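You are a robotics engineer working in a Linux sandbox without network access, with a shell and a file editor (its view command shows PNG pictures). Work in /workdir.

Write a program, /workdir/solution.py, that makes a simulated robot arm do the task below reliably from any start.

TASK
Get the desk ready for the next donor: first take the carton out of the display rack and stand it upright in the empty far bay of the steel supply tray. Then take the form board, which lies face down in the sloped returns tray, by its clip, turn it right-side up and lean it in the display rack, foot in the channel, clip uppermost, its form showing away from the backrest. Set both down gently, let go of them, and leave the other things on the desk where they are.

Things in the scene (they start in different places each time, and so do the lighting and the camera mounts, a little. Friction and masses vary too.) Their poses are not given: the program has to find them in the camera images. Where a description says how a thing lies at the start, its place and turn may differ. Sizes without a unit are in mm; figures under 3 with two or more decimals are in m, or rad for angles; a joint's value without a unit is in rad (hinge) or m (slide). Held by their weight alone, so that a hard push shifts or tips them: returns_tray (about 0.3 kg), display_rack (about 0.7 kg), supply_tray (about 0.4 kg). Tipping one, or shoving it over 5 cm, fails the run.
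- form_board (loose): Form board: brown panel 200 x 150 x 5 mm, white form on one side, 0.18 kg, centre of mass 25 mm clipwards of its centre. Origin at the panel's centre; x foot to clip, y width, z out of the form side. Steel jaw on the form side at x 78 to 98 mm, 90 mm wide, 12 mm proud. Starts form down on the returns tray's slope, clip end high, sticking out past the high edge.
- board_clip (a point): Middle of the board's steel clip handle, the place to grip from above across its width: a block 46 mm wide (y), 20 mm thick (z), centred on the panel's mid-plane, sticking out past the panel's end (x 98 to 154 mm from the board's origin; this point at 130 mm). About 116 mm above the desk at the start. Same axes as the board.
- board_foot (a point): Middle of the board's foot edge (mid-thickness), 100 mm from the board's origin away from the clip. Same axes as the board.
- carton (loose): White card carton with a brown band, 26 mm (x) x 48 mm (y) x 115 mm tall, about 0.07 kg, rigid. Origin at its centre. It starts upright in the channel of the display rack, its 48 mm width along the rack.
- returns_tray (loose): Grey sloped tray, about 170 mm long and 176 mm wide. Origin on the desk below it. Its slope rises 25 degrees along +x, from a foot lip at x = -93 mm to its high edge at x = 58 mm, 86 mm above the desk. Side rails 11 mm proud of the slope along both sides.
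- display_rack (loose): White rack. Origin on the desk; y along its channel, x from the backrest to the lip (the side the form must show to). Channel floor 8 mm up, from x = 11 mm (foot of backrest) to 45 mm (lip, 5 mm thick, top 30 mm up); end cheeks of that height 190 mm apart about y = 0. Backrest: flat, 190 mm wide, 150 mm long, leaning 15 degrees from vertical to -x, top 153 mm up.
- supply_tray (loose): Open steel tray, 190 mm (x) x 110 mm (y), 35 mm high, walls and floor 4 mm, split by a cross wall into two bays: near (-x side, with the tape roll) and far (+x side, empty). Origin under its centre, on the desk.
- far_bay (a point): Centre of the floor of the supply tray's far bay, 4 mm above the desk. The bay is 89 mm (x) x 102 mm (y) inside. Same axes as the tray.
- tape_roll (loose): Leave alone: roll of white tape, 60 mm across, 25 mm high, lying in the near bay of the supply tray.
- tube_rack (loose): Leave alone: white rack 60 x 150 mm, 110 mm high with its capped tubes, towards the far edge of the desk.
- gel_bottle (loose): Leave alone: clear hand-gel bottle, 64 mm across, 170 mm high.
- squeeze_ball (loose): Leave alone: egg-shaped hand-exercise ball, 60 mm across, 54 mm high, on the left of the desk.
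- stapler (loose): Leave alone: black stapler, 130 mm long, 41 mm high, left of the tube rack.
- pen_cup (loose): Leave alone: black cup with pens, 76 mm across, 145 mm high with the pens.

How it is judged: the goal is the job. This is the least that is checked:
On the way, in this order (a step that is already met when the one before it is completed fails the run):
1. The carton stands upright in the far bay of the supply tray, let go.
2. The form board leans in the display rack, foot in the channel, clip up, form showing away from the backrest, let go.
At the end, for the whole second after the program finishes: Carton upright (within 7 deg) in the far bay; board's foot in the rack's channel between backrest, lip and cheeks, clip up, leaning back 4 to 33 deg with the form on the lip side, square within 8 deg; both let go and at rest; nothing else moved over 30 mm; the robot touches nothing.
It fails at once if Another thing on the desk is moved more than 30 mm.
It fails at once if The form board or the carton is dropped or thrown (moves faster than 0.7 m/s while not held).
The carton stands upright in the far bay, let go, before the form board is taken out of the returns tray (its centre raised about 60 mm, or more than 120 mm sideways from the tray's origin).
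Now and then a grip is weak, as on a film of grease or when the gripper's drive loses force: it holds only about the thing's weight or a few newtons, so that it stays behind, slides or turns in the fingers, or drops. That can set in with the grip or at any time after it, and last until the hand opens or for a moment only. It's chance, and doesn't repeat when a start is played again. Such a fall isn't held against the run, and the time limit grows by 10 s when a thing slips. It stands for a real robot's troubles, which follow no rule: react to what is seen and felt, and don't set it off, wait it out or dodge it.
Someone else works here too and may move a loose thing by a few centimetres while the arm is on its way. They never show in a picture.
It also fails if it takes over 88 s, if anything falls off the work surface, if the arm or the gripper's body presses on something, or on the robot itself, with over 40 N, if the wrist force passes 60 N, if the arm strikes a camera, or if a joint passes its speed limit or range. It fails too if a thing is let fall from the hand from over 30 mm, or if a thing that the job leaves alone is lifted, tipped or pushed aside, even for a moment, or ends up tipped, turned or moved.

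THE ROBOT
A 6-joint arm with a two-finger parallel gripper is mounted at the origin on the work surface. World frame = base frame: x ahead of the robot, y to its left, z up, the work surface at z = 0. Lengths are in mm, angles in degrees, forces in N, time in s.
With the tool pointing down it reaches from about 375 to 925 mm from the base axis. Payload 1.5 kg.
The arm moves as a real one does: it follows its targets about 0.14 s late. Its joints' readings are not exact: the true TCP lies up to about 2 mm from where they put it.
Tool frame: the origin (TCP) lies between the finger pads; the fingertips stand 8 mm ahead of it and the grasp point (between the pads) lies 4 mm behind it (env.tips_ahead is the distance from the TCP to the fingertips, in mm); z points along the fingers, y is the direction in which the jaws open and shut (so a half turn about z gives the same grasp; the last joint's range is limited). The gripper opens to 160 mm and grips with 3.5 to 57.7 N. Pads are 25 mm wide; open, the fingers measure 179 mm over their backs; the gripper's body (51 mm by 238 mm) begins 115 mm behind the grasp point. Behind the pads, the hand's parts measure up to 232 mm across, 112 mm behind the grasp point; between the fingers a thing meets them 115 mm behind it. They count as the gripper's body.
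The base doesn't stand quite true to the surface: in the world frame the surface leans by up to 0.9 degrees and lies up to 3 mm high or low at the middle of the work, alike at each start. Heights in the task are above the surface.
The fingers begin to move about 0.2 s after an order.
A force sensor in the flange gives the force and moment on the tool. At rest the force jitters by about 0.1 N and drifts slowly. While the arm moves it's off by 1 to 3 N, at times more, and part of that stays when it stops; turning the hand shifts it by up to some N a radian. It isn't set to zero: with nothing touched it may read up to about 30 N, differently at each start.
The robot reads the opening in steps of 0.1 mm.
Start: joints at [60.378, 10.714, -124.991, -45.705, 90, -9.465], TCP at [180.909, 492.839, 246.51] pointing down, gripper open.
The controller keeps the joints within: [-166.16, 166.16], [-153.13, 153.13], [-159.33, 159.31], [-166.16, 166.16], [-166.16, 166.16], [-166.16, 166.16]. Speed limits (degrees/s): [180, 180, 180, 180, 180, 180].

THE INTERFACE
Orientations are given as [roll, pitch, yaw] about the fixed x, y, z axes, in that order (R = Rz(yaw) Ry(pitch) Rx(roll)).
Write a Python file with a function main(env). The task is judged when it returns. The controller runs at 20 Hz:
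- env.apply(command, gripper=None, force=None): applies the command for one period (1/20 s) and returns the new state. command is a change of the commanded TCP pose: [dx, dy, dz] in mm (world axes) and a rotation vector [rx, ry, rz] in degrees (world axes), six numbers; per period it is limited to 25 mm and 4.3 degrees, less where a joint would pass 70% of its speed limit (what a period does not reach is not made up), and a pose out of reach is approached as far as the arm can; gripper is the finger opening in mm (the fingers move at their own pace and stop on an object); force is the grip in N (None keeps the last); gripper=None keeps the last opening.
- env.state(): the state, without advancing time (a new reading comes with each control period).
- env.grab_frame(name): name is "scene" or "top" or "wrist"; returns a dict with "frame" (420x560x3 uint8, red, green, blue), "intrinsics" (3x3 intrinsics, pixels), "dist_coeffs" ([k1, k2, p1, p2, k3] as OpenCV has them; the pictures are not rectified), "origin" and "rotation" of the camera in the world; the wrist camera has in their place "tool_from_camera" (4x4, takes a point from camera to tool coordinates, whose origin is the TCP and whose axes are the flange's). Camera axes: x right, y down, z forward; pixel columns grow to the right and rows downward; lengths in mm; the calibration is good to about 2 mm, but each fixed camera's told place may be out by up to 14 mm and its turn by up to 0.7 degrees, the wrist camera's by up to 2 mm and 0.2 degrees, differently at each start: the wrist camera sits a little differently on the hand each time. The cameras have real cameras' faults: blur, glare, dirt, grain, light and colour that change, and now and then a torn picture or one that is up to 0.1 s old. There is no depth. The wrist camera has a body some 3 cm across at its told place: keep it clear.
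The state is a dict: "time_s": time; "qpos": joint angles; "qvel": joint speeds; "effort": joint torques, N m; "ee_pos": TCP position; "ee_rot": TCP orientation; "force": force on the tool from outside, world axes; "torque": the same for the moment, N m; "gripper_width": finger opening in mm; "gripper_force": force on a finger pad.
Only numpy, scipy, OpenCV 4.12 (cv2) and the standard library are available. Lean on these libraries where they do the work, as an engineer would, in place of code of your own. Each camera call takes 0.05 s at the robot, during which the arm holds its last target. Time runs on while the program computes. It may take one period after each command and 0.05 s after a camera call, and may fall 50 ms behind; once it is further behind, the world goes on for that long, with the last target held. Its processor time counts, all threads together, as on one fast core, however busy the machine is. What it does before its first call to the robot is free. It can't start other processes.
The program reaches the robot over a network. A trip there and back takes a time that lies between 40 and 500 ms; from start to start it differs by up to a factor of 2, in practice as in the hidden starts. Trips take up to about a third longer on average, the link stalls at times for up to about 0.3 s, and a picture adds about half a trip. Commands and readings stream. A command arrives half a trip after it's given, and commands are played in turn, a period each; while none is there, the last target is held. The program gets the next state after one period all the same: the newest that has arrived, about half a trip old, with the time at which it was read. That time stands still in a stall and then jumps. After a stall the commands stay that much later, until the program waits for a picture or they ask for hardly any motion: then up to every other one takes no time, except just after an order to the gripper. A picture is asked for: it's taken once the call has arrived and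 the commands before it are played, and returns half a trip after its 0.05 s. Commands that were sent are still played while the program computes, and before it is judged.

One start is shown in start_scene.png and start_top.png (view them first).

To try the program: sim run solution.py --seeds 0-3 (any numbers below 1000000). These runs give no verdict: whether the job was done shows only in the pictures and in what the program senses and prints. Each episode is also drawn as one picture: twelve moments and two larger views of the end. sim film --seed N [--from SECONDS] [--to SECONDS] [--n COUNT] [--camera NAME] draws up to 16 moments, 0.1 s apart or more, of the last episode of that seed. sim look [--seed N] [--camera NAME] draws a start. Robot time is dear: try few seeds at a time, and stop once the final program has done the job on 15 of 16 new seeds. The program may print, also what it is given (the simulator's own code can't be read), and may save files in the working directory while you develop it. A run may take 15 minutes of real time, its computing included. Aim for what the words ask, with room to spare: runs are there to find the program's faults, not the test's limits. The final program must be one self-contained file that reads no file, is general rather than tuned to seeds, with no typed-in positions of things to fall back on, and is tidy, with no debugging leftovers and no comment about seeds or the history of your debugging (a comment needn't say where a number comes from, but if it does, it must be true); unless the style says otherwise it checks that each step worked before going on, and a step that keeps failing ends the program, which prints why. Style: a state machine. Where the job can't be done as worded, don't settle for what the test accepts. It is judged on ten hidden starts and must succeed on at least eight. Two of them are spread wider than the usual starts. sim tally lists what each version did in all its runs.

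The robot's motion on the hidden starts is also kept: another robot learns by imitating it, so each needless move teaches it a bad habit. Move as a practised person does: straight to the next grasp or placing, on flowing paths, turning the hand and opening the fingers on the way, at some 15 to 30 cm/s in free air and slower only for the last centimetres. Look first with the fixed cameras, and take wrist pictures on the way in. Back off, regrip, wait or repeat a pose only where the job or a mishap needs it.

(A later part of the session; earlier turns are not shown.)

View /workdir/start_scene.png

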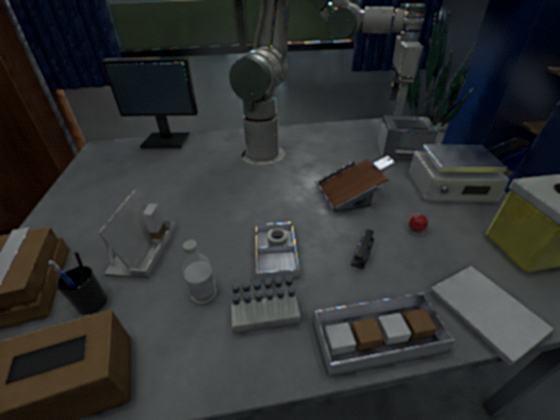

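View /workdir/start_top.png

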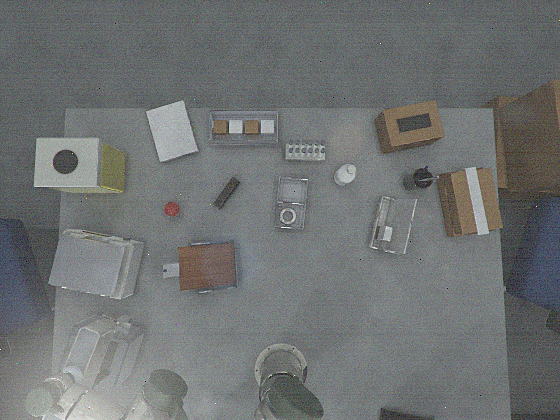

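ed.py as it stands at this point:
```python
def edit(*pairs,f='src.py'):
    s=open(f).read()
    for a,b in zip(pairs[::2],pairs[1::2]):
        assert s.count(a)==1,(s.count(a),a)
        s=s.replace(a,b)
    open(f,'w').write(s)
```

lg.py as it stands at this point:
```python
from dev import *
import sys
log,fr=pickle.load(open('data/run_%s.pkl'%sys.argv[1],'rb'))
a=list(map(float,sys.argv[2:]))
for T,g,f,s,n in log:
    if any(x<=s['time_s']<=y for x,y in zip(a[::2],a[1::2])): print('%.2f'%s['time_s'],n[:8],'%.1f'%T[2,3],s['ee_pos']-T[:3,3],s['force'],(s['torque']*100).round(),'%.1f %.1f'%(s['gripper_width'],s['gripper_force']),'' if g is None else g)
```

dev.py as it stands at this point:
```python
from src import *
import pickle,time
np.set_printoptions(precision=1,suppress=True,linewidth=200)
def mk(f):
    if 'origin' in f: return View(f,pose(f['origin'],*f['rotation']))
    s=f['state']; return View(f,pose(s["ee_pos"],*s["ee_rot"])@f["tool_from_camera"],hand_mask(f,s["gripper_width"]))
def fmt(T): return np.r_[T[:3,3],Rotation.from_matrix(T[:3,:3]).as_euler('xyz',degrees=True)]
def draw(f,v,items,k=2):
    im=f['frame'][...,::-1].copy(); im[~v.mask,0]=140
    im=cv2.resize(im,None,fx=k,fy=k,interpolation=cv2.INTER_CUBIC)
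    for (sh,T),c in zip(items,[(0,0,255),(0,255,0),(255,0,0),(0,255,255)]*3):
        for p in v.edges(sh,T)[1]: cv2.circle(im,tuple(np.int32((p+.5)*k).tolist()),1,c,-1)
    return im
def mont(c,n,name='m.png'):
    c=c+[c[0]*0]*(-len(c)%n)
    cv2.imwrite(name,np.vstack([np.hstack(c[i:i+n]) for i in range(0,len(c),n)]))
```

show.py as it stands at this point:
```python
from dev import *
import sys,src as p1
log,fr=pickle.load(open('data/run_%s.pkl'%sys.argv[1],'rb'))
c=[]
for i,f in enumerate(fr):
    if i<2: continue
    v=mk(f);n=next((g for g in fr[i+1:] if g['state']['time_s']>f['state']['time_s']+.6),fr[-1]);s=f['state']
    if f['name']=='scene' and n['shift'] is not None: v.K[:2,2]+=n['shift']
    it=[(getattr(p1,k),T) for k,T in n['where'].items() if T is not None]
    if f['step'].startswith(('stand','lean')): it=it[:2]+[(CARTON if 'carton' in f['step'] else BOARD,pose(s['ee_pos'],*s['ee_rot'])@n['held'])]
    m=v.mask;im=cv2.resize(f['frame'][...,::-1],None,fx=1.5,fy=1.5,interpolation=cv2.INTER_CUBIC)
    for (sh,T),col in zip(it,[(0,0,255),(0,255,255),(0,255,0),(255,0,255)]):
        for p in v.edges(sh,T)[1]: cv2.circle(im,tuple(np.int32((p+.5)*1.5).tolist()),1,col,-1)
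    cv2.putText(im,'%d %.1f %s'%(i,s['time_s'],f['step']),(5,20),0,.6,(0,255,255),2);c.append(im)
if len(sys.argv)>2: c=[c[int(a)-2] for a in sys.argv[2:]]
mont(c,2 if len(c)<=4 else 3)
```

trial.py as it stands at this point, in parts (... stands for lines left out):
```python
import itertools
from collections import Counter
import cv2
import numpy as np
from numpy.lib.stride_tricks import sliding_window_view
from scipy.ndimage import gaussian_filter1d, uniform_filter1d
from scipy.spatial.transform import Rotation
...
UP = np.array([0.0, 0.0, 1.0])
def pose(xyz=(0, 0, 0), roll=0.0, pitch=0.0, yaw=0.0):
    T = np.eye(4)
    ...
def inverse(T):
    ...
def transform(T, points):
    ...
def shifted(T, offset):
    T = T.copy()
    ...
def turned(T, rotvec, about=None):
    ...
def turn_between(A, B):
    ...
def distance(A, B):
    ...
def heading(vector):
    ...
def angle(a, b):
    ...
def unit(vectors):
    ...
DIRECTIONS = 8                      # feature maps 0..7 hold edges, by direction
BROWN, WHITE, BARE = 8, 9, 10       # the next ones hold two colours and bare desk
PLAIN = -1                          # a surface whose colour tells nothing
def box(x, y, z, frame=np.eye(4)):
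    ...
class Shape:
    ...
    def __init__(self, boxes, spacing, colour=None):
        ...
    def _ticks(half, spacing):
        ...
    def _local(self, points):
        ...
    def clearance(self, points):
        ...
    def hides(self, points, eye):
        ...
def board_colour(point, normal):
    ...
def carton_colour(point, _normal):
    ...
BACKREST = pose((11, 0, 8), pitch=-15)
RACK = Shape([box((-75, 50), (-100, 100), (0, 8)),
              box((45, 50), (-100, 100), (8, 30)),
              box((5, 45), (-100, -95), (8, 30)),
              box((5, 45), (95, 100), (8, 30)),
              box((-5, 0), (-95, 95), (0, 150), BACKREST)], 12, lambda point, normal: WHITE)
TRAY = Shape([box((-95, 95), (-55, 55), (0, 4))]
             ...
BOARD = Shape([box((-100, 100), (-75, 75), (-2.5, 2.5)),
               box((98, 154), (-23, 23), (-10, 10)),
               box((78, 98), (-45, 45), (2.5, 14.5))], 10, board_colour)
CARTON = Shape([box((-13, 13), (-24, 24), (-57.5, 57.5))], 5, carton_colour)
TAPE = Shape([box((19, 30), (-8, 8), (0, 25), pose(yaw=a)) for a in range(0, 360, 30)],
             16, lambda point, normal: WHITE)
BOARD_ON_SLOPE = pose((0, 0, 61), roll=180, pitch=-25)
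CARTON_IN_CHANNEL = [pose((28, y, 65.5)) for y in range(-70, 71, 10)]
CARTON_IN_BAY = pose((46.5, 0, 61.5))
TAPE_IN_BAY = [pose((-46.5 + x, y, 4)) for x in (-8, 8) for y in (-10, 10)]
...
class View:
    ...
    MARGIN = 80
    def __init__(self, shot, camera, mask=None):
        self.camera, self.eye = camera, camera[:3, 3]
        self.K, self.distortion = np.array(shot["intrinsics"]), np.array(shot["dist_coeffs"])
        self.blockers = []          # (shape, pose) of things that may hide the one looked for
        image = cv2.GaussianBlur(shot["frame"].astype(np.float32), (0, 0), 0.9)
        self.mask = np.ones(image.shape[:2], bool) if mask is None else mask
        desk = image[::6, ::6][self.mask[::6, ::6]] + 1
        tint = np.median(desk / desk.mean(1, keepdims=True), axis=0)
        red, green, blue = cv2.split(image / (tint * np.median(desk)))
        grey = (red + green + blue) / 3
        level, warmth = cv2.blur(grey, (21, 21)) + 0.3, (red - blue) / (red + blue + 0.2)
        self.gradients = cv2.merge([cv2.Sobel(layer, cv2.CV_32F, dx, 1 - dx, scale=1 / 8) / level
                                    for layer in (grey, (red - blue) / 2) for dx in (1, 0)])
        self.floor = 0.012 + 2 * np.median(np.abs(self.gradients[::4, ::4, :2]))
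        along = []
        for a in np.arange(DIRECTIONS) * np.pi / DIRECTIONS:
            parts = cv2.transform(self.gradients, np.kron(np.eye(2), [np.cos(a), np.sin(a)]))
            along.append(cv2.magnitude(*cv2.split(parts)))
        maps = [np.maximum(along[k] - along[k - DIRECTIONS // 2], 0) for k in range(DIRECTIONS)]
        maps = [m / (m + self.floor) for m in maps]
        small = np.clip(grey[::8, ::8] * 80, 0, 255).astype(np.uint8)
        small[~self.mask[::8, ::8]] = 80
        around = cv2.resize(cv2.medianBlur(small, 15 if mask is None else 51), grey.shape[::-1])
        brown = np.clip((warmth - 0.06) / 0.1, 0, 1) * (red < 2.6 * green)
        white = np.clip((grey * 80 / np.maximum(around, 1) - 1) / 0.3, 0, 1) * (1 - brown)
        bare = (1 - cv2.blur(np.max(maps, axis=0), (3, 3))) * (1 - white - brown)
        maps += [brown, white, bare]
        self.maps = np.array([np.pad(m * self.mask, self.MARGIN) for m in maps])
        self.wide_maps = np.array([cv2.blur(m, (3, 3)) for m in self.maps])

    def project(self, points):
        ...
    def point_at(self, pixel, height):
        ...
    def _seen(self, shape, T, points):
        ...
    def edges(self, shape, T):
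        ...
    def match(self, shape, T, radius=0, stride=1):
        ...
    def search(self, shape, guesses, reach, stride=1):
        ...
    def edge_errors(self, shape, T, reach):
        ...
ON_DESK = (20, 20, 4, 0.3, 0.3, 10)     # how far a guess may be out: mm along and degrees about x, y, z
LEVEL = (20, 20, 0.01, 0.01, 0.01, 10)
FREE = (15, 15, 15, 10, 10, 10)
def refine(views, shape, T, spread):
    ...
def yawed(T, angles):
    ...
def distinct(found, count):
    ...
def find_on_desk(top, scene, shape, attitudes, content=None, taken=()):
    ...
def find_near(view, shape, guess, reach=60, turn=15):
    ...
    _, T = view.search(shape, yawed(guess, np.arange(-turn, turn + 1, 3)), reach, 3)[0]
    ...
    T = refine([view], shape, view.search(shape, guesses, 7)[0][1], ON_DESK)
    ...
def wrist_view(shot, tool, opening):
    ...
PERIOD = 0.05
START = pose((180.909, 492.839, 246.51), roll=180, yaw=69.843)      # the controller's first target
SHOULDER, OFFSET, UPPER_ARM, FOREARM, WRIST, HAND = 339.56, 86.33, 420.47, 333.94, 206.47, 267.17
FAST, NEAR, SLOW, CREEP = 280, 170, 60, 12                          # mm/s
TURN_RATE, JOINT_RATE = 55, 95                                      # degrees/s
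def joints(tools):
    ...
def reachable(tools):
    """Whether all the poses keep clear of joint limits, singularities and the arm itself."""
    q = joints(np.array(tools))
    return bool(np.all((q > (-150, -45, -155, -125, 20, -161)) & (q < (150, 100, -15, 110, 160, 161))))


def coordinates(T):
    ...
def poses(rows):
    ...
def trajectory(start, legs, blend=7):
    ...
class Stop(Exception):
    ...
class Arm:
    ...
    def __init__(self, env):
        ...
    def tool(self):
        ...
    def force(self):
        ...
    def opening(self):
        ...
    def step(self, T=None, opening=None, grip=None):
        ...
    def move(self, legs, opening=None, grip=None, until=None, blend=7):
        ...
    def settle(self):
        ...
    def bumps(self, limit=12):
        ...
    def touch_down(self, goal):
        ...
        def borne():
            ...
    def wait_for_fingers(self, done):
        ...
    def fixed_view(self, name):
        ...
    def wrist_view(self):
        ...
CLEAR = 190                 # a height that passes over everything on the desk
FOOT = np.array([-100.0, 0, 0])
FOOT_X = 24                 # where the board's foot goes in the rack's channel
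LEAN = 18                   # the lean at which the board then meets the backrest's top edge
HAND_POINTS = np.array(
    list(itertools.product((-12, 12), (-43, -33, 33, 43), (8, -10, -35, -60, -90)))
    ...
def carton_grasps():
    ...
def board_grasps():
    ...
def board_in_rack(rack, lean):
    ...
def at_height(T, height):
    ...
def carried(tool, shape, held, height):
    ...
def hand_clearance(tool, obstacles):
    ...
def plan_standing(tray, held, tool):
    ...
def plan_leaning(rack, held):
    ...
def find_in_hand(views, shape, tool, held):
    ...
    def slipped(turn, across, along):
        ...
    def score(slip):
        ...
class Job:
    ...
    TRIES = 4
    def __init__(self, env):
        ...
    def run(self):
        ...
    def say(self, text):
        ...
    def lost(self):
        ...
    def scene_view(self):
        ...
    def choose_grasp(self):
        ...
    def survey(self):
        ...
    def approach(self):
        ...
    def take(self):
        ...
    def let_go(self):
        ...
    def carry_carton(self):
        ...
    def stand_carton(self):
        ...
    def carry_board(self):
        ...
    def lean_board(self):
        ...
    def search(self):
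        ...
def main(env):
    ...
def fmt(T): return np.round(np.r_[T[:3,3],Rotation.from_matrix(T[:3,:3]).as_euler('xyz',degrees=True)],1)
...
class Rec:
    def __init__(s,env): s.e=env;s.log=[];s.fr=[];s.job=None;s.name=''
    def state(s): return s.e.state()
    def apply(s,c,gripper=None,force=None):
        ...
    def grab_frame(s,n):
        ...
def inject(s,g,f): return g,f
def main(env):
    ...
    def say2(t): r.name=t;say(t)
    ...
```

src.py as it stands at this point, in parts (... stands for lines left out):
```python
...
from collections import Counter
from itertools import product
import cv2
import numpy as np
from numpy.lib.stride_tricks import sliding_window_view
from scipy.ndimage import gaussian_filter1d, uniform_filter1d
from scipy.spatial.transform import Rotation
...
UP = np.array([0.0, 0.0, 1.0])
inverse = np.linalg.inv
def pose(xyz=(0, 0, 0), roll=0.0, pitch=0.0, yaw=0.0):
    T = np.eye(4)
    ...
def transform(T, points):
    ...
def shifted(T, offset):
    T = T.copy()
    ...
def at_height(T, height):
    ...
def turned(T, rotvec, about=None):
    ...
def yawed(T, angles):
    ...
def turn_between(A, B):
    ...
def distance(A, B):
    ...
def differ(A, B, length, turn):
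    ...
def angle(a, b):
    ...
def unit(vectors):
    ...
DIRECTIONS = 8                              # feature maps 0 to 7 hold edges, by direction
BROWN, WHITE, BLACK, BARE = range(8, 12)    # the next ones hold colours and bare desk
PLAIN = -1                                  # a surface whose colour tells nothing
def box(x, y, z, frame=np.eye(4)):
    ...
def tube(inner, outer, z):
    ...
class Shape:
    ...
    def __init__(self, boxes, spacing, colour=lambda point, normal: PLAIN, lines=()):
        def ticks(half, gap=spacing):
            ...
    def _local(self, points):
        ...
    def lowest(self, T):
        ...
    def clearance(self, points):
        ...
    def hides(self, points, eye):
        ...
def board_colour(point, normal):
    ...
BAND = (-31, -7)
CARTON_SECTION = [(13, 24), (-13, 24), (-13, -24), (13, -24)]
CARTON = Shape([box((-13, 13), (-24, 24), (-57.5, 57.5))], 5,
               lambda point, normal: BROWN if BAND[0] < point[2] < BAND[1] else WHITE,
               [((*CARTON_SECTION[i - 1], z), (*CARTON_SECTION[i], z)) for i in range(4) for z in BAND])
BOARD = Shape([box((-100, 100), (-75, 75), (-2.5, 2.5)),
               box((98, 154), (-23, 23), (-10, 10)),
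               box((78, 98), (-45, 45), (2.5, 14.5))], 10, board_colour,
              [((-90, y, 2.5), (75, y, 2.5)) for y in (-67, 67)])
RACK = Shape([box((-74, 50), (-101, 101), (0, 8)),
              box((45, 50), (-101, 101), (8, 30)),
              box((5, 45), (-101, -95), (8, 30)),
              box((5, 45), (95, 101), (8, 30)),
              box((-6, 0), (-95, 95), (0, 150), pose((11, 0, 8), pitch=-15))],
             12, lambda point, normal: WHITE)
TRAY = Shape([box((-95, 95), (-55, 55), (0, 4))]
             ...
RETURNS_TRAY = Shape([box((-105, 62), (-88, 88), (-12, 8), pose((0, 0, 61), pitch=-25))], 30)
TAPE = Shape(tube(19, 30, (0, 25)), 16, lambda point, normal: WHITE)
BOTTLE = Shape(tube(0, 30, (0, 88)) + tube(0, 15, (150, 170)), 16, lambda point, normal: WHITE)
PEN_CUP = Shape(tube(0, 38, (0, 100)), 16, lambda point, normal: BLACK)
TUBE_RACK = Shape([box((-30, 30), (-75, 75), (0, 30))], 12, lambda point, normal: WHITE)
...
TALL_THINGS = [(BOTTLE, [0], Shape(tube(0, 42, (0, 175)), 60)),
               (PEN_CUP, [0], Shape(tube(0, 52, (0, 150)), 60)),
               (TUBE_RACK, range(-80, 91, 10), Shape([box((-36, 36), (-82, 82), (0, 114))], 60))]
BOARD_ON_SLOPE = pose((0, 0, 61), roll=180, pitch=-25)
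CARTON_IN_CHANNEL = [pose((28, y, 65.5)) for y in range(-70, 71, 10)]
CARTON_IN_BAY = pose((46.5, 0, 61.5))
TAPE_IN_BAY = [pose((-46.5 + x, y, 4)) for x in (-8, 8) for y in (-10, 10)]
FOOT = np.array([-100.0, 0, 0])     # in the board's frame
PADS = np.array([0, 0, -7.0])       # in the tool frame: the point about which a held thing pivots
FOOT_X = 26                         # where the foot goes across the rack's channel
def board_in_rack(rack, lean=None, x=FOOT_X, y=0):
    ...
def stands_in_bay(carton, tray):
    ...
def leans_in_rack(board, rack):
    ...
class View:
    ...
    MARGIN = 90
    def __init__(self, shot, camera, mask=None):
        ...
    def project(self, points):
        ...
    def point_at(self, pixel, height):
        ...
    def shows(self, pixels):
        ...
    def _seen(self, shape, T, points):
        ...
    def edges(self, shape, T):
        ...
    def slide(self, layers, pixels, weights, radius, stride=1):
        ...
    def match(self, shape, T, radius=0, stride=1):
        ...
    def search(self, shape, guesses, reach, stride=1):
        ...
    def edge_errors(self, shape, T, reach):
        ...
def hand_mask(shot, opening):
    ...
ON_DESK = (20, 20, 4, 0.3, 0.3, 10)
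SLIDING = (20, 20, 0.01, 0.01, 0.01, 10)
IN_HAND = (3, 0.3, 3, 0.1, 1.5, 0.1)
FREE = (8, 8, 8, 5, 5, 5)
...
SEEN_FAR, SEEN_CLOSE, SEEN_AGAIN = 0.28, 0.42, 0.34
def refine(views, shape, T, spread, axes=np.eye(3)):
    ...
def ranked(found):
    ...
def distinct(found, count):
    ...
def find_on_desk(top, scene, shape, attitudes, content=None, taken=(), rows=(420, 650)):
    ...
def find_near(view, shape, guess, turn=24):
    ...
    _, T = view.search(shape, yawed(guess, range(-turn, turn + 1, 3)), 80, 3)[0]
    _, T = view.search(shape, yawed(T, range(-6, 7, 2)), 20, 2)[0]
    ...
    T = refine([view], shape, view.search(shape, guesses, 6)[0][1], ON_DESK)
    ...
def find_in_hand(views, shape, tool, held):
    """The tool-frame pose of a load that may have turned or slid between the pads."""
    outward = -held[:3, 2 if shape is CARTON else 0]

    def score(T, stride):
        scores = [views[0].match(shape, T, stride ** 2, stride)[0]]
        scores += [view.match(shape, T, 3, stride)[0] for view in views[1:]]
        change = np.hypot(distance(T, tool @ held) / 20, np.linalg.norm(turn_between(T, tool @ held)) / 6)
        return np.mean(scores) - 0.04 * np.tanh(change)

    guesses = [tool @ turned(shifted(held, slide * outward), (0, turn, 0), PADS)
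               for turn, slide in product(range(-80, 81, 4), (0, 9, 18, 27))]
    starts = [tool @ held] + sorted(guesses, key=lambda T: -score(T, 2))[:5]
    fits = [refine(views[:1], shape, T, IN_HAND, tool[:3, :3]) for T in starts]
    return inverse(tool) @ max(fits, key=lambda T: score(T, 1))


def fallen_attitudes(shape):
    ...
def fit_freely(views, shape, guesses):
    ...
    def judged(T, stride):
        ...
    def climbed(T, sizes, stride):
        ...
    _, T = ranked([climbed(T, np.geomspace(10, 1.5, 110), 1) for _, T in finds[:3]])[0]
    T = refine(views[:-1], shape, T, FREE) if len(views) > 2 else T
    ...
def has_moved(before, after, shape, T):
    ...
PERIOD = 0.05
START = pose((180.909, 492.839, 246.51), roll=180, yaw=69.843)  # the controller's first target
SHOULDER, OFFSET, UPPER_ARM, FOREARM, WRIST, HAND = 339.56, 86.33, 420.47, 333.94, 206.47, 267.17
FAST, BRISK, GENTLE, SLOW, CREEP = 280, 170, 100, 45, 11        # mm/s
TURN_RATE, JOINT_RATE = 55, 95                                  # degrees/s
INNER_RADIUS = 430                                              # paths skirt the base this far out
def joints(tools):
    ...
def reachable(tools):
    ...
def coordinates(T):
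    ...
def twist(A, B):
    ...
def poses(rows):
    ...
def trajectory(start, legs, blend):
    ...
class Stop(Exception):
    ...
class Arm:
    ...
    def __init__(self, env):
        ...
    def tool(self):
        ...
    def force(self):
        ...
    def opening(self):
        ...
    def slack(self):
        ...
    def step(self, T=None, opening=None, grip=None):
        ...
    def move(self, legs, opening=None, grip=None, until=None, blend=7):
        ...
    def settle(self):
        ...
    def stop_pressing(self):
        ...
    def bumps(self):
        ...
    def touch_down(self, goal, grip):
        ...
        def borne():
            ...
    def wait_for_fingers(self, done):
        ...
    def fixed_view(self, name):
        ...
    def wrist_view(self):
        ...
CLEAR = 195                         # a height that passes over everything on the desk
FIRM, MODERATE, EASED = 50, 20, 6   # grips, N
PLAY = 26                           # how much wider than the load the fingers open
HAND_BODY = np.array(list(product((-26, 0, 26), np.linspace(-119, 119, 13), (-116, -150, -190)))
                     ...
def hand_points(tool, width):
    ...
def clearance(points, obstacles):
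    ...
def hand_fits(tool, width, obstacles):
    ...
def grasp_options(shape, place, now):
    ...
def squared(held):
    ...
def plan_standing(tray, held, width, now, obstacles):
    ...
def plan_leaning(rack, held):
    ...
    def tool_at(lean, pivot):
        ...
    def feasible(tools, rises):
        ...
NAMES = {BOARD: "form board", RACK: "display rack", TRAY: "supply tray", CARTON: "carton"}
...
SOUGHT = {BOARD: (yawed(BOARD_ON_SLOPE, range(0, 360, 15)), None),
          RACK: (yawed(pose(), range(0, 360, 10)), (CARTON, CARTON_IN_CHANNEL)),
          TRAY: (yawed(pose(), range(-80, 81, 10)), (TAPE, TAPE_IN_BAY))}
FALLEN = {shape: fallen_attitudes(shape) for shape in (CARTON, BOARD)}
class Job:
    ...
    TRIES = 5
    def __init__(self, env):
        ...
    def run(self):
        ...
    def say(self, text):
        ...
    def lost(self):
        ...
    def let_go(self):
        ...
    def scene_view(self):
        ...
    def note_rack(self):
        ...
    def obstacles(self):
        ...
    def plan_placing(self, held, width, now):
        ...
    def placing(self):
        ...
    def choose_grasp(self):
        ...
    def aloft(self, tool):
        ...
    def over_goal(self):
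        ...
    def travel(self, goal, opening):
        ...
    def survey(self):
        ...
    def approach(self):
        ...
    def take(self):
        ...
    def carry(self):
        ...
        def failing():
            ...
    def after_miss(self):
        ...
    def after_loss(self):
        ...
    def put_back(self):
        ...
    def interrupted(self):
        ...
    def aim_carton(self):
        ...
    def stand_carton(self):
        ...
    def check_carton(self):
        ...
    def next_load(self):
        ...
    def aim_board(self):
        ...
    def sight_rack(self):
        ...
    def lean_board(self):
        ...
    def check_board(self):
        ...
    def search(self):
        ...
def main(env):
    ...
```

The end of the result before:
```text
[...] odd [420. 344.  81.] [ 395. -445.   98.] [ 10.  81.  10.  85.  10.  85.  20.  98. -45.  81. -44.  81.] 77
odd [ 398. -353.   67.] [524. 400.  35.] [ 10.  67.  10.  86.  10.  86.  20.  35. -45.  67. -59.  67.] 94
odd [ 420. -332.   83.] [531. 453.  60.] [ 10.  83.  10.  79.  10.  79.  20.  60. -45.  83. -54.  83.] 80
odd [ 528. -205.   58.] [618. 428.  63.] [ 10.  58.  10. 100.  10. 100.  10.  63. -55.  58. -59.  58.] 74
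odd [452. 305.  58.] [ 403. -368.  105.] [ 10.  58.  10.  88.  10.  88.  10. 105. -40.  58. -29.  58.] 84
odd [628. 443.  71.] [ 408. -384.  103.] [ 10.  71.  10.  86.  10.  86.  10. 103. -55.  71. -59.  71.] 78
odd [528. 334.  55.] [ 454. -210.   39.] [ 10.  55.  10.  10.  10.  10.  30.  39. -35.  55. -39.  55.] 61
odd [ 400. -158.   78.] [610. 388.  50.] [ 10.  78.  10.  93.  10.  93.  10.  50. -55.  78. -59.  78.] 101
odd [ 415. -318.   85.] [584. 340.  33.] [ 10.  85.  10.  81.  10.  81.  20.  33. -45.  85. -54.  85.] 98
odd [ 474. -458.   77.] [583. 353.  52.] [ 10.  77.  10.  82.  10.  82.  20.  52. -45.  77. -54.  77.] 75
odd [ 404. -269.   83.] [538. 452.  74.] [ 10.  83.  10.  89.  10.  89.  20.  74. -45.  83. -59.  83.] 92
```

```bash
cd /workdir; python3 - <<'E'
from ed import edit
edit("(red < 2.6 * green)","(red < 2.6 * green + 0.25)","-155, -125, 20","-155, -132, 20","tool @ held)) / 6)","tool @ held)) / 4)",
'''    return inverse(tool) @ max(fits, key=lambda T: score(T, 1))
''','''    seen = inverse(tool) @ max(fits, key=lambda T: score(T, 1))
    return seen if differ(seen, held, 4, 1.5) else held
''')
E
OMP_NUM_THREADS=1 python3 t5.py | grep -e carton -e board; cat src.py harness.py > trial.py; sim run trial.py --seeds 140,138,146 2>&1 | tail -120
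```

```text
76134 carton 0 [ 1.5  0.1 -6.2  0.   0.5  0. ] 0.24
  board 0 [ 0. -0.  0.  0.  0. -0.] 0.38
88215 carton 0 [ 0.  0.  0. -0.  0.  0.] 0.2
  board 0 [ 0.  0. -0. -0.  0.  0.] 0.24
00318 carton 0 [-0. -0.  0. -0.  0. -0.] 0.17
  board 0 [ 0. -0.  0.  0.  0.  0.] 0.28
72551 carton 0 [ 0.  0.  0. -0.  0.  0.] 0.14
84017 carton 0 [-0. -0. -0. -0.  0. -0.] 0.16
  board 0 [ 0.  0. -0.  0.  0. -0.] 0.3
      1.9 s  approach (carton)
    rack 0.59 [541.3 169.3   1.3   0.    0.   65.1]
    load 0.56 [546.9 197.6  66.8   0.    0.   62.9]
      4.7 s  take (carton)
      6.8 s  carry (carton)
      9.3 s  aim_carton (carton)
    inhand [ 1.8  0.2  4.   0.   0.2 -0. ] tray 0.65 [452.7  -8.4   0.    0.1   0.1   4.2]
      9.7 s  stand_carton (carton)
    gap 5.5
     11.3 s  check_carton (carton)
    check 0.71 [ 0.3 -0.3  4.1  0.2  0.3  0.1]
     11.6 s  approach (form board)
    load 0.67 [ 487.  -177.7   62.6 -179.9  -25.3   93.7]
     13.3 s  take (form board)
     15.1 s  carry (form board)
     15.5 s  the grip is failing
     15.5 s  put_back (form board)
     16.3 s  approach (form board)
    load 0.7 [ 483.6 -176.7   61.3 -179.8  -25.4   93.6]
     18.0 s  take (form board)
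     19.9 s  carry (form board)
     23.3 s  aim_board (form board)
    inhand [ 0.  0.  0. -0.  0.  0.]
    moved? 0.83 [0. 0.]
     23.8 s  lean_board (form board)
    gap -0.6 [ 553.1  194.4  234.4 -180.   -35.    65. ] [ 522.3  128.1  222.8 -179.9  -53.9   65. ]
     28.9 s  check_board (form board)
    check 0.51 [30. -0.  8.]
     29.4 s  done
    tag 02271
seed 138: ran (32.45 s, 2.58 s of it while the program computed)
  peaks (forces smoothed over 0.04 s; joint_speed as a share of its limit): {'wrist_N': 11.47, 'joint_speed': 0.32}
  printed:
      0.0 s  survey (carton)
    form board 0.66 [ 451.5 -309.5   61.   180.   -25.    51. ]
    display rack 0.46 [392.  300.2  -0.    0.    0.   63. ]
    supply tray 0.45 [614.9   8.2   0.    0.    0.    0. ]
      1.4 s  approach (carton)
    rack 0.63 [386.  307.1   0.1  -0.   -0.   64. ]
    load 0.56 [392.4 334.7  65.6  -0.   -0.   62.6]
      3.6 s  take (carton)
      5.5 s  carry (carton)
      5.9 s  the grip is failing
      5.9 s  put_back (carton)
      6.8 s  approach (carton)
    rack 0.57 [385.5 306.7  -0.3   0.   -0.   64. ]
    load 0.51 [389.4 337.2  65.2   0.   -0.   62.5]
      8.4 s  take (carton)
     10.6 s  carry (carton)
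     14.1 s  aim_carton (carton)
    inhand [ 2.9  0.   3.4 -0.  -0.2 -0. ] tray 0.58 [603.   -8.1   0.5  -0.1   0.1  -1. ]
     14.6 s  stand_carton (carton)
    gap 4.5
     16.3 s  check_carton (carton)
    check 0.57 [-1.5  2.4  2.4  0.   0.1  0.1]
     16.6 s  approach (form board)
    load 0.74 [ 444.9 -304.5   60.6 -179.7  -25.    53.5]
     19.0 s  take (form board)
     20.8 s  carry (form board)
     25.2 s  aim_board (form board)
    inhand [ 0.  0. -0. -0.  0.  0.]
    moved? 0.88 [0. 0.]
     25.7 s  lean_board (form board)
    gap 0.7 [ 406.2  349.2  231.7 -180.   -30.    64. ] [ 364.1  262.7  218.6 -180.   -19.    64. ]
     30.6 s  check_board (form board)
    check 0.56 [42.  6.  8.]
     31.1 s  done
    tag 88577
seed 146: ran (39.47 s, 3.5 s of it while the program computed)
  peaks (forces smoothed over 0.04 s; joint_speed as a share of its limit): {'wrist_N': 9.74, 'joint_speed': 0.34}
  printed:
      0.0 s  survey (carton)
    form board 0.54 [ 427.2 -268.2   61.   180.   -25.    48. ]
    display rack 0.39 [402.3 208.8  -0.    0.    0.   76. ]
    supply tray 0.32 [588.  -27.2   0.    0.    0.    0. ]
      1.8 s  approach (carton)
    rack 0.56 [402.7 198.3  -1.   -0.2   0.3  75. ]
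    load 0.63 [374.9 234.9  64.3  -0.2   0.3  76. ]
      4.1 s  take (carton)
      6.0 s  carry (carton)
      6.4 s  the grip is failing
      6.4 s  put_back (carton)
      7.2 s  approach (carton)
    rack 0.56 [402.8 198.6   0.   -0.2   0.5  75.1]
    load 0.64 [376.9 235.6  65.2  -0.2   0.5  76.9]
      8.8 s  take (carton)
     10.6 s  carry (carton)
     11.1 s  the grip is failing
     11.1 s  put_back (carton)
     11.9 s  approach (carton)
    rack 0.57 [401.8 198.1   0.3  -0.2   0.6  75. ]
    load 0.65 [377.7 235.8  65.4  -0.2   0.6  76.8]
     13.7 s  take (carton)
     15.6 s  carry (carton)
     18.8 s  aim_carton (carton)
    inhand [ 1.9 -0.1  4.  -0.  -0.3 -0. ] tray 0.56 [585.8 -59.8   0.8  -0.1   0.   -0.4]
     19.2 s  stand_carton (carton)
    gap 4.8
     20.9 s  check_carton (carton)
    check 0.64 [-0.9 -0.5  3.  -0.1  0.3 -0.2]
     21.1 s  approach (form board)
    load 0.72 [ 423.  -276.7   60.6  180.   -25.3   49.2]
     23.4 s  take (form board)
     25.4 s  carry (form board)
     29.2 s  aim_board (form board)
    inhand [-0. -0.  0.  0.  0.  0.]
    moved? 0.34 [0. 0.]
     29.8 s  the rack seems to have moved
     29.8 s  sight_rack (form board)
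    rack 0.59 [402.8 200.5  -0.   -0.2   0.4  75.1]
     32.6 s  lean_board (form board)
    gap -2.2 [414.6 248.1 231.6 179.8 -29.7  75.2] [390.  155.7 219.4 179.8 -23.6  75.1]
     37.8 s  check_board (form board)
    check 0.49 [42.  0.  8.]
     38.1 s  done
    tag 76854
seed 138 drawn, picture: /workdir/pics/film_11_138.png
seed 140 drawn, picture: /workdir/pics/film_11_140.png
seed 146 drawn, picture: /workdir/pics/film_11_146.png
3 run
```

```bash
cd /workdir; python3 lg.py 76854 5.8 7.2 10.5 11.9| cut -c1-110;python3 lg.py 02271 15 16.3| cut -c1-110; python3 - <<'E'
from dev import *
log,fr=pickle.load(open('data/run_76854.pkl','rb'));print([(i,f['name'],f['step']) for i,f in enumerate(fr)])
E
python3 show.py 76854 3 6 7 9 10 11 12 13 14
```

View /workdir/m.png

```text
5.81 take (ca 90.3 [0.8 0.2 0.5] [ 2.6 -1.6  4.5] [38. 12. -5.] 71.7 0.0 
5.85 take (ca 90.3 [0.7 0.1 0.5] [ 2.4 -1.3  4.8] [38. 14. -5.] 65.8 0.0 
5.90 take (ca 90.3 [0.6 0.1 0.5] [ 2.4 -1.3  4.7] [39. 14. -5.] 56.9 0.0 
5.96 take (ca 90.3 [0.5 0.1 0.4] [ 2.6 -1.4  4.5] [38. 10. -6.] 47.8 20.0 
6.00 take (ca 90.3 [ 0.4 -0.   0.4] [ 2.6 -1.2  4.7] [38. 11. -5.] 47.8 20.0 
6.06 carry (c 90.5 [ 0.4 -0.   0.2] [ 2.6 -1.   4.8] [39.  8. -5.] 47.8 20.0 
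6.11 carry (c 90.9 [ 0.4 -0.  -0.2] [ 2.6 -1.   4.6] [39.  8. -6.] 47.8 20.0 
6.16 carry (c 91.9 [ 0.4 -0.  -1.1] [ 2.7 -1.2  5.1] [39. 10. -6.] 47.9 8.4 
6.20 carry (c 93.2 [ 0.4 -0.  -2.5] [ 2.6 -1.2  4.8] [40. 10. -5.] 47.9 2.1 
6.26 carry (c 95.2 [ 0.4 -0.1 -4.5] [ 2.5 -0.9  4.4] [39.  8. -5.] 47.9 1.2 
6.30 carry (c 96.6 [ 0.1 -0.2 -5.8] [ 2.8 -0.9  4.6] [40.  7. -3.] 47.9 1.2 
6.36 carry (c 97.4 [-0.5 -0.5 -5.9] [ 2.6 -0.7  4.4] [38.  8. -6.] 47.9 1.2 
6.41 carry (c 97.7 [-0.9 -0.7 -4.9] [ 2.4 -1.   3.8] [38. 11. -5.] 47.8 20.1 
6.45 put_back 97.5 [-1.  -0.7 -3.4] [ 2.5 -1.2  3.3] [38. 13. -5.] 47.8 20.0 
6.51 put_back 97.2 [-0.5 -0.4 -1.1] [ 2.8 -1.6  3.5] [37. 10. -3.] 47.8 20.0 
6.54 put_back 96.7 [-0.1 -0.2  0.3] [ 2.5 -1.3  3.3] [38.  9. -3.] 47.8 20.0 
6.61 put_back 96.2 [0.3 0.  1.6] [ 2.2 -1.   4. ] [39.  9. -3.] 47.8 20.0 
6.66 put_back 95.8 [ 0.2 -0.1  1.9] [ 2.3 -1.   3.6] [39.  9. -4.] 47.8 20.0 
6.70 put_back 95.3 [ 0.1 -0.2  2.2] [ 2.2 -1.4  3.9] [36. 11. -4.] 47.8 20.0 
6.75 put_back 94.8 [-0.  -0.1  2.2] [ 2.4 -1.1  3.7] [41. 11. -4.] 47.8 20.0 
6.80 put_back 94.5 [-0.1 -0.3  2. ] [ 2.1 -1.6  3.8] [37. 11. -4.] 47.8 20.0 
6.85 put_back 94.3 [ 0.  -0.1  1.6] [ 2.2 -1.1  3.9] [40. 11. -5.] 47.8 20.0 
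6.90 put_back 94.3 [ 0.2 -0.1  1.2] [ 2.1 -1.6  4. ] [40. 10. -3.] 47.8 20.0 74
6.94 put_back 94.3 [ 0.3 -0.1  0.7] [ 2.1 -1.7  3.9] [39. 11. -3.] 47.8 20.0 
7.01 put_back 94.3 [ 0.3 -0.   0.3] [ 2.1 -1.4  3.8] [40. 11. -4.] 47.8 20.0 
7.05 put_back 94.3 [ 0.4 -0.   0.1] [ 2.6 -1.6  3.9] [40. 10. -3.] 47.8 20.0 
7.10 put_back 94.3 [0.4 0.  0.1] [ 2.1 -1.4  3.9] [39. 10. -3.] 47.8 20.0 
7.14 put_back 94.3 [0.4 0.  0.1] [ 2.1 -1.2  4.2] [37. 11. -3.] 48.6 0.0 
7.20 put_back 94.3 [0.4 0.1 0.2] [ 2.2 -1.1  4.4] [37. 10. -3.] 56.1 0.0 
10.54 take (ca 91.2 [0.4 0.2 0.4] [ 2.6 -1.3  4.6] [38. 12. -5.] 56.9 0.0 
10.59 take (ca 91.2 [0.3 0.2 0.3] [ 1.9 -1.3  4.2] [39. 12. -5.] 47.8 21.3 
10.63 take (ca 91.2 [0.3 0.2 0.3] [ 2.5 -1.5  4.4] [38. 10. -5.] 47.8 20.0 
10.68 carry (c 91.4 [0.3 0.1 0.2] [ 2.5 -1.2  4.3] [39.  7. -3.] 47.8 20.0 
10.73 carry (c 91.8 [ 0.3  0.2 -0.3] [ 2.5 -1.4  4.5] [39.  7. -3.] 47.8 20.0 
10.78 carry (c 92.8 [ 0.2  0.2 -1.2] [ 2.1 -1.2  4.9] [36. 17. -6.] 47.8 20.0 
10.84 carry (c 94.1 [ 0.2  0.1 -2.6] [ 2.3 -1.4  4.7] [36. 19. -5.] 47.9 2.7 
10.89 carry (c 96.1 [ 0.2  0.1 -4.6] [ 2.5 -1.3  4.3] [38. 14. -5.] 47.9 1.3 
10.94 carry (c 99.0 [-0.  -0.1 -7.3] [ 2.7 -1.7  3.9] [38.  6. -4.] 47.9 1.2 
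10.98 carry (c 101.0 [-0.4 -0.2 -8.8] [ 2.6 -1.2  3.7] [37.  7. -6.] 47.9 1.2 
11.04 carry (c 102.1 [-1.  -0.5 -8.7] [ 2.7 -1.3  3.4] [38.  7. -6.] 47.9 1.2 
11.09 carry (c 102.6 [-1.5 -0.7 -7.4] [ 2.2 -1.6  3. ] [37. 13. -6.] 47.8 20.0 
11.14 put_back 102.3 [-1.1 -0.5 -4.5] [ 1.8 -1.5  3.4] [38. 12. -5.] 47.8 20.0 
11.18 put_back 101.7 [-0.4 -0.1 -1.7] [ 2.4 -1.   4.2] [39. 10. -3.] 47.8 20.0 
11.24 put_back 100.8 [0.4 0.3 1.5] [ 2.2 -1.   4.5] [38.  9. -2.] 47.8 20.0 
11.28 put_back 99.8 [0.6 0.4 3.1] [ 2.  -1.1  4.2] [37. 10. -2.] 47.8 20.0 
11.34 put_back 98.7 [0.4 0.2 4. ] [ 2.1 -1.6  3.9] [39. 10. -3.] 47.8 20.0 
11.39 put_back 97.7 [0.1 0.1 4.5] [ 2.1 -1.6  4.1] [36. 12. -4.] 47.8 20.0 
11.43 put_back 96.6 [0.1 0.2 4.8] [ 2.5 -0.9  3.9] [41. 14. -4.] 47.8 20.0 
11.48 put_back 95.8 [0.4 0.2 4.6] [ 2.6 -1.5  4.5] [39. 11. -3.] 47.8 20.0 
11.53 put_back 95.3 [0.5 0.3 4. ] [ 2.6 -1.3  4.4] [42. 10. -3.] 47.8 20.0 
11.58 put_back 95.2 [0.4 0.2 2.9] [ 2.5 -2.   4.2] [40. 11. -5.] 47.8 20.0 
11.63 put_back 95.2 [0.2 0.1 1.7] [ 2.4 -1.3  4.2] [41. 12. -5.] 47.8 20.0 74
11.68 put_back 95.2 [-0.1 -0.   0.7] [ 2.4 -1.1  3.9] [41. 12. -5.] 47.8 20.0 
11.73 put_back 95.2 [-0.2 -0.1  0. ] [ 2.5 -1.4  3.9] [40. 12. -6.] 47.8 20.0 
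11.78 put_back 95.2 [-0.2 -0.1 -0.2] [ 2.5 -1.5  3.6] [40. 13. -5.] 47.8 20.0 
11.83 put_back 95.2 [-0.1 -0.  -0.1] [ 2.6 -1.5  4.1] [41. 12. -5.] 47.8 20.0 
11.88 put_back 95.2 [ 0.   0.1 -0. ] [ 2.5 -1.4  4.3] [40. 11. -5.] 48.1 0.2 
15.03 take (fo 113.8 [0.5 0.1 0.6] [ 4.9 -7.1  2.1] [69. 17. 17.] 45.8 49.9 
15.07 take (fo 113.8 [0.4 0.1 0.5] [ 4.7 -6.4  3. ] [69. 12. 18.] 45.8 49.9 
15.12 carry (f 113.9 [0.4 0.1 0.4] [ 4.7 -6.   3.5] [70. 10. 19.] 45.8 49.9 
15.18 carry (f 114.4 [ 0.4  0.1 -0.1] [ 4.7 -5.8  3.6] [68. 13. 17.] 45.8 49.9 
15.23 carry (f 115.3 [ 0.4  0.  -1.1] [ 4.9 -6.7  3.3] [62.  9. 26.] 45.9 21.1 
15.28 carry (f 116.7 [ 0.4  0.  -2.4] [ 5.1 -6.4  2.7] [63.  2. 30.] 46.0 8.5 
15.32 carry (f 118.6 [ 0.3  0.  -4.4] [ 5.4 -6.4  2.9] [63. -3. 31.] 46.0 7.2 
15.38 carry (f 120.0 [-0.1  0.1 -5.6] [ 5.1 -6.4  2.2] [69.  1. 29.] 46.0 7.0 
15.43 carry (f 120.8 [-0.4  0.2 -5.8] [ 5.  -6.   1.2] [74.  1. 28.] 46.0 7.0 
15.48 carry (f 121.1 [-0.5  0.1 -4.3] [ 4.4 -6.6  1.1] [73. 11. 23.] 46.0 7.0 
15.53 put_back 120.9 [-0.3  0.  -2.5] [ 4.8 -6.4  2. ] [70. 14. 20.] 46.0 7.0 
15.58 put_back 120.6 [ 0.  -0.  -0.4] [ 4.  -6.5  2.3] [69. 22. 13.] 46.0 7.0 
15.62 put_back 120.1 [ 0.  -0.1  0.8] [ 3.9 -6.5  2.5] [69. 24. 11.] 46.0 7.0 
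15.68 put_back 119.7 [ 0.1 -0.1  1.5] [ 4.2 -6.4  2.2] [69. 22. 12.] 46.0 7.0 
15.72 put_back 119.2 [ 0.1 -0.1  1.9] [ 3.9 -6.1  3. ] [66. 23. 11.] 46.0 7.0 
15.77 put_back 118.7 [ 0.1 -0.1  2.3] [ 4.2 -6.1  3.6] [62. 19. 14.] 46.0 7.0 
15.82 put_back 118.3 [ 0.  -0.1  2.2] [ 4.8 -6.1  3.3] [62. 10. 19.] 46.0 7.0 
15.88 put_back 117.9 [-0.1 -0.1  1.9] [ 4.5 -5.9  3.2] [63.  8. 21.] 46.0 7.0 
15.93 put_back 117.8 [-0.1 -0.1  1.5] [ 4.7 -6.1  3.4] [64.  6. 23.] 46.0 7.0 
15.97 put_back 117.8 [-0.1 -0.1  1. ] [ 4.7 -6.   3.9] [64.  5. 24.] 46.0 7.0 72
16.02 put_back 117.8 [-0.2 -0.1  0.4] [ 4.9 -5.8  3.6] [62.  3. 26.] 46.0 7.0 
16.07 put_back 117.8 [-0.2 -0.1 -0. ] [ 4.9 -6.1  3.6] [63.  1. 27.] 46.0 7.0 
16.12 put_back 117.8 [-0.2 -0.1 -0.2] [ 4.9 -5.8  3.4] [63.  2. 27.] 46.0 7.0 
16.18 put_back 117.8 [-0.2 -0.1 -0.2] [ 4.5 -6.   3.7] [65.  6. 26.] 46.0 7.0 
16.23 put_back 117.8 [-0.4 -0.2 -0.3] [ 4.1 -6.3  3.1] [66. 12. 12.] 48.3 0.0 
16.27 put_back 117.8 [-0.4 -0.2 -0.3] [ 4.2 -6.   3.1] [66. 13. 12.] 55.6 0.0 
[(0, 'top', 'survey (carton)'), (1, 'scene', 'survey (carton)'), (2, 'wrist', 'approach (carton)'), (3, 'scene', 'take (carton)'), (4, 'wrist', 'approach (carton)'), (5, 'wrist', 'approach (carton)'), (6, 'wrist', 'aim_carton (carton)'), (7, 'wrist', 'check_carton (carton)'), (8, 'wrist', 'approach (form board)'), (9, 'scene', 'aim_board (form board)'), (10, 'wrist', 'aim_board (form board)'), (11, 'wrist', 'sight_rack (form board)'), (12, 'scene', 'sight_rack (form board)'), (13, 'scene', 'check_board (form board)'), (14, 'wrist', 'check_board (form board)')]
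```

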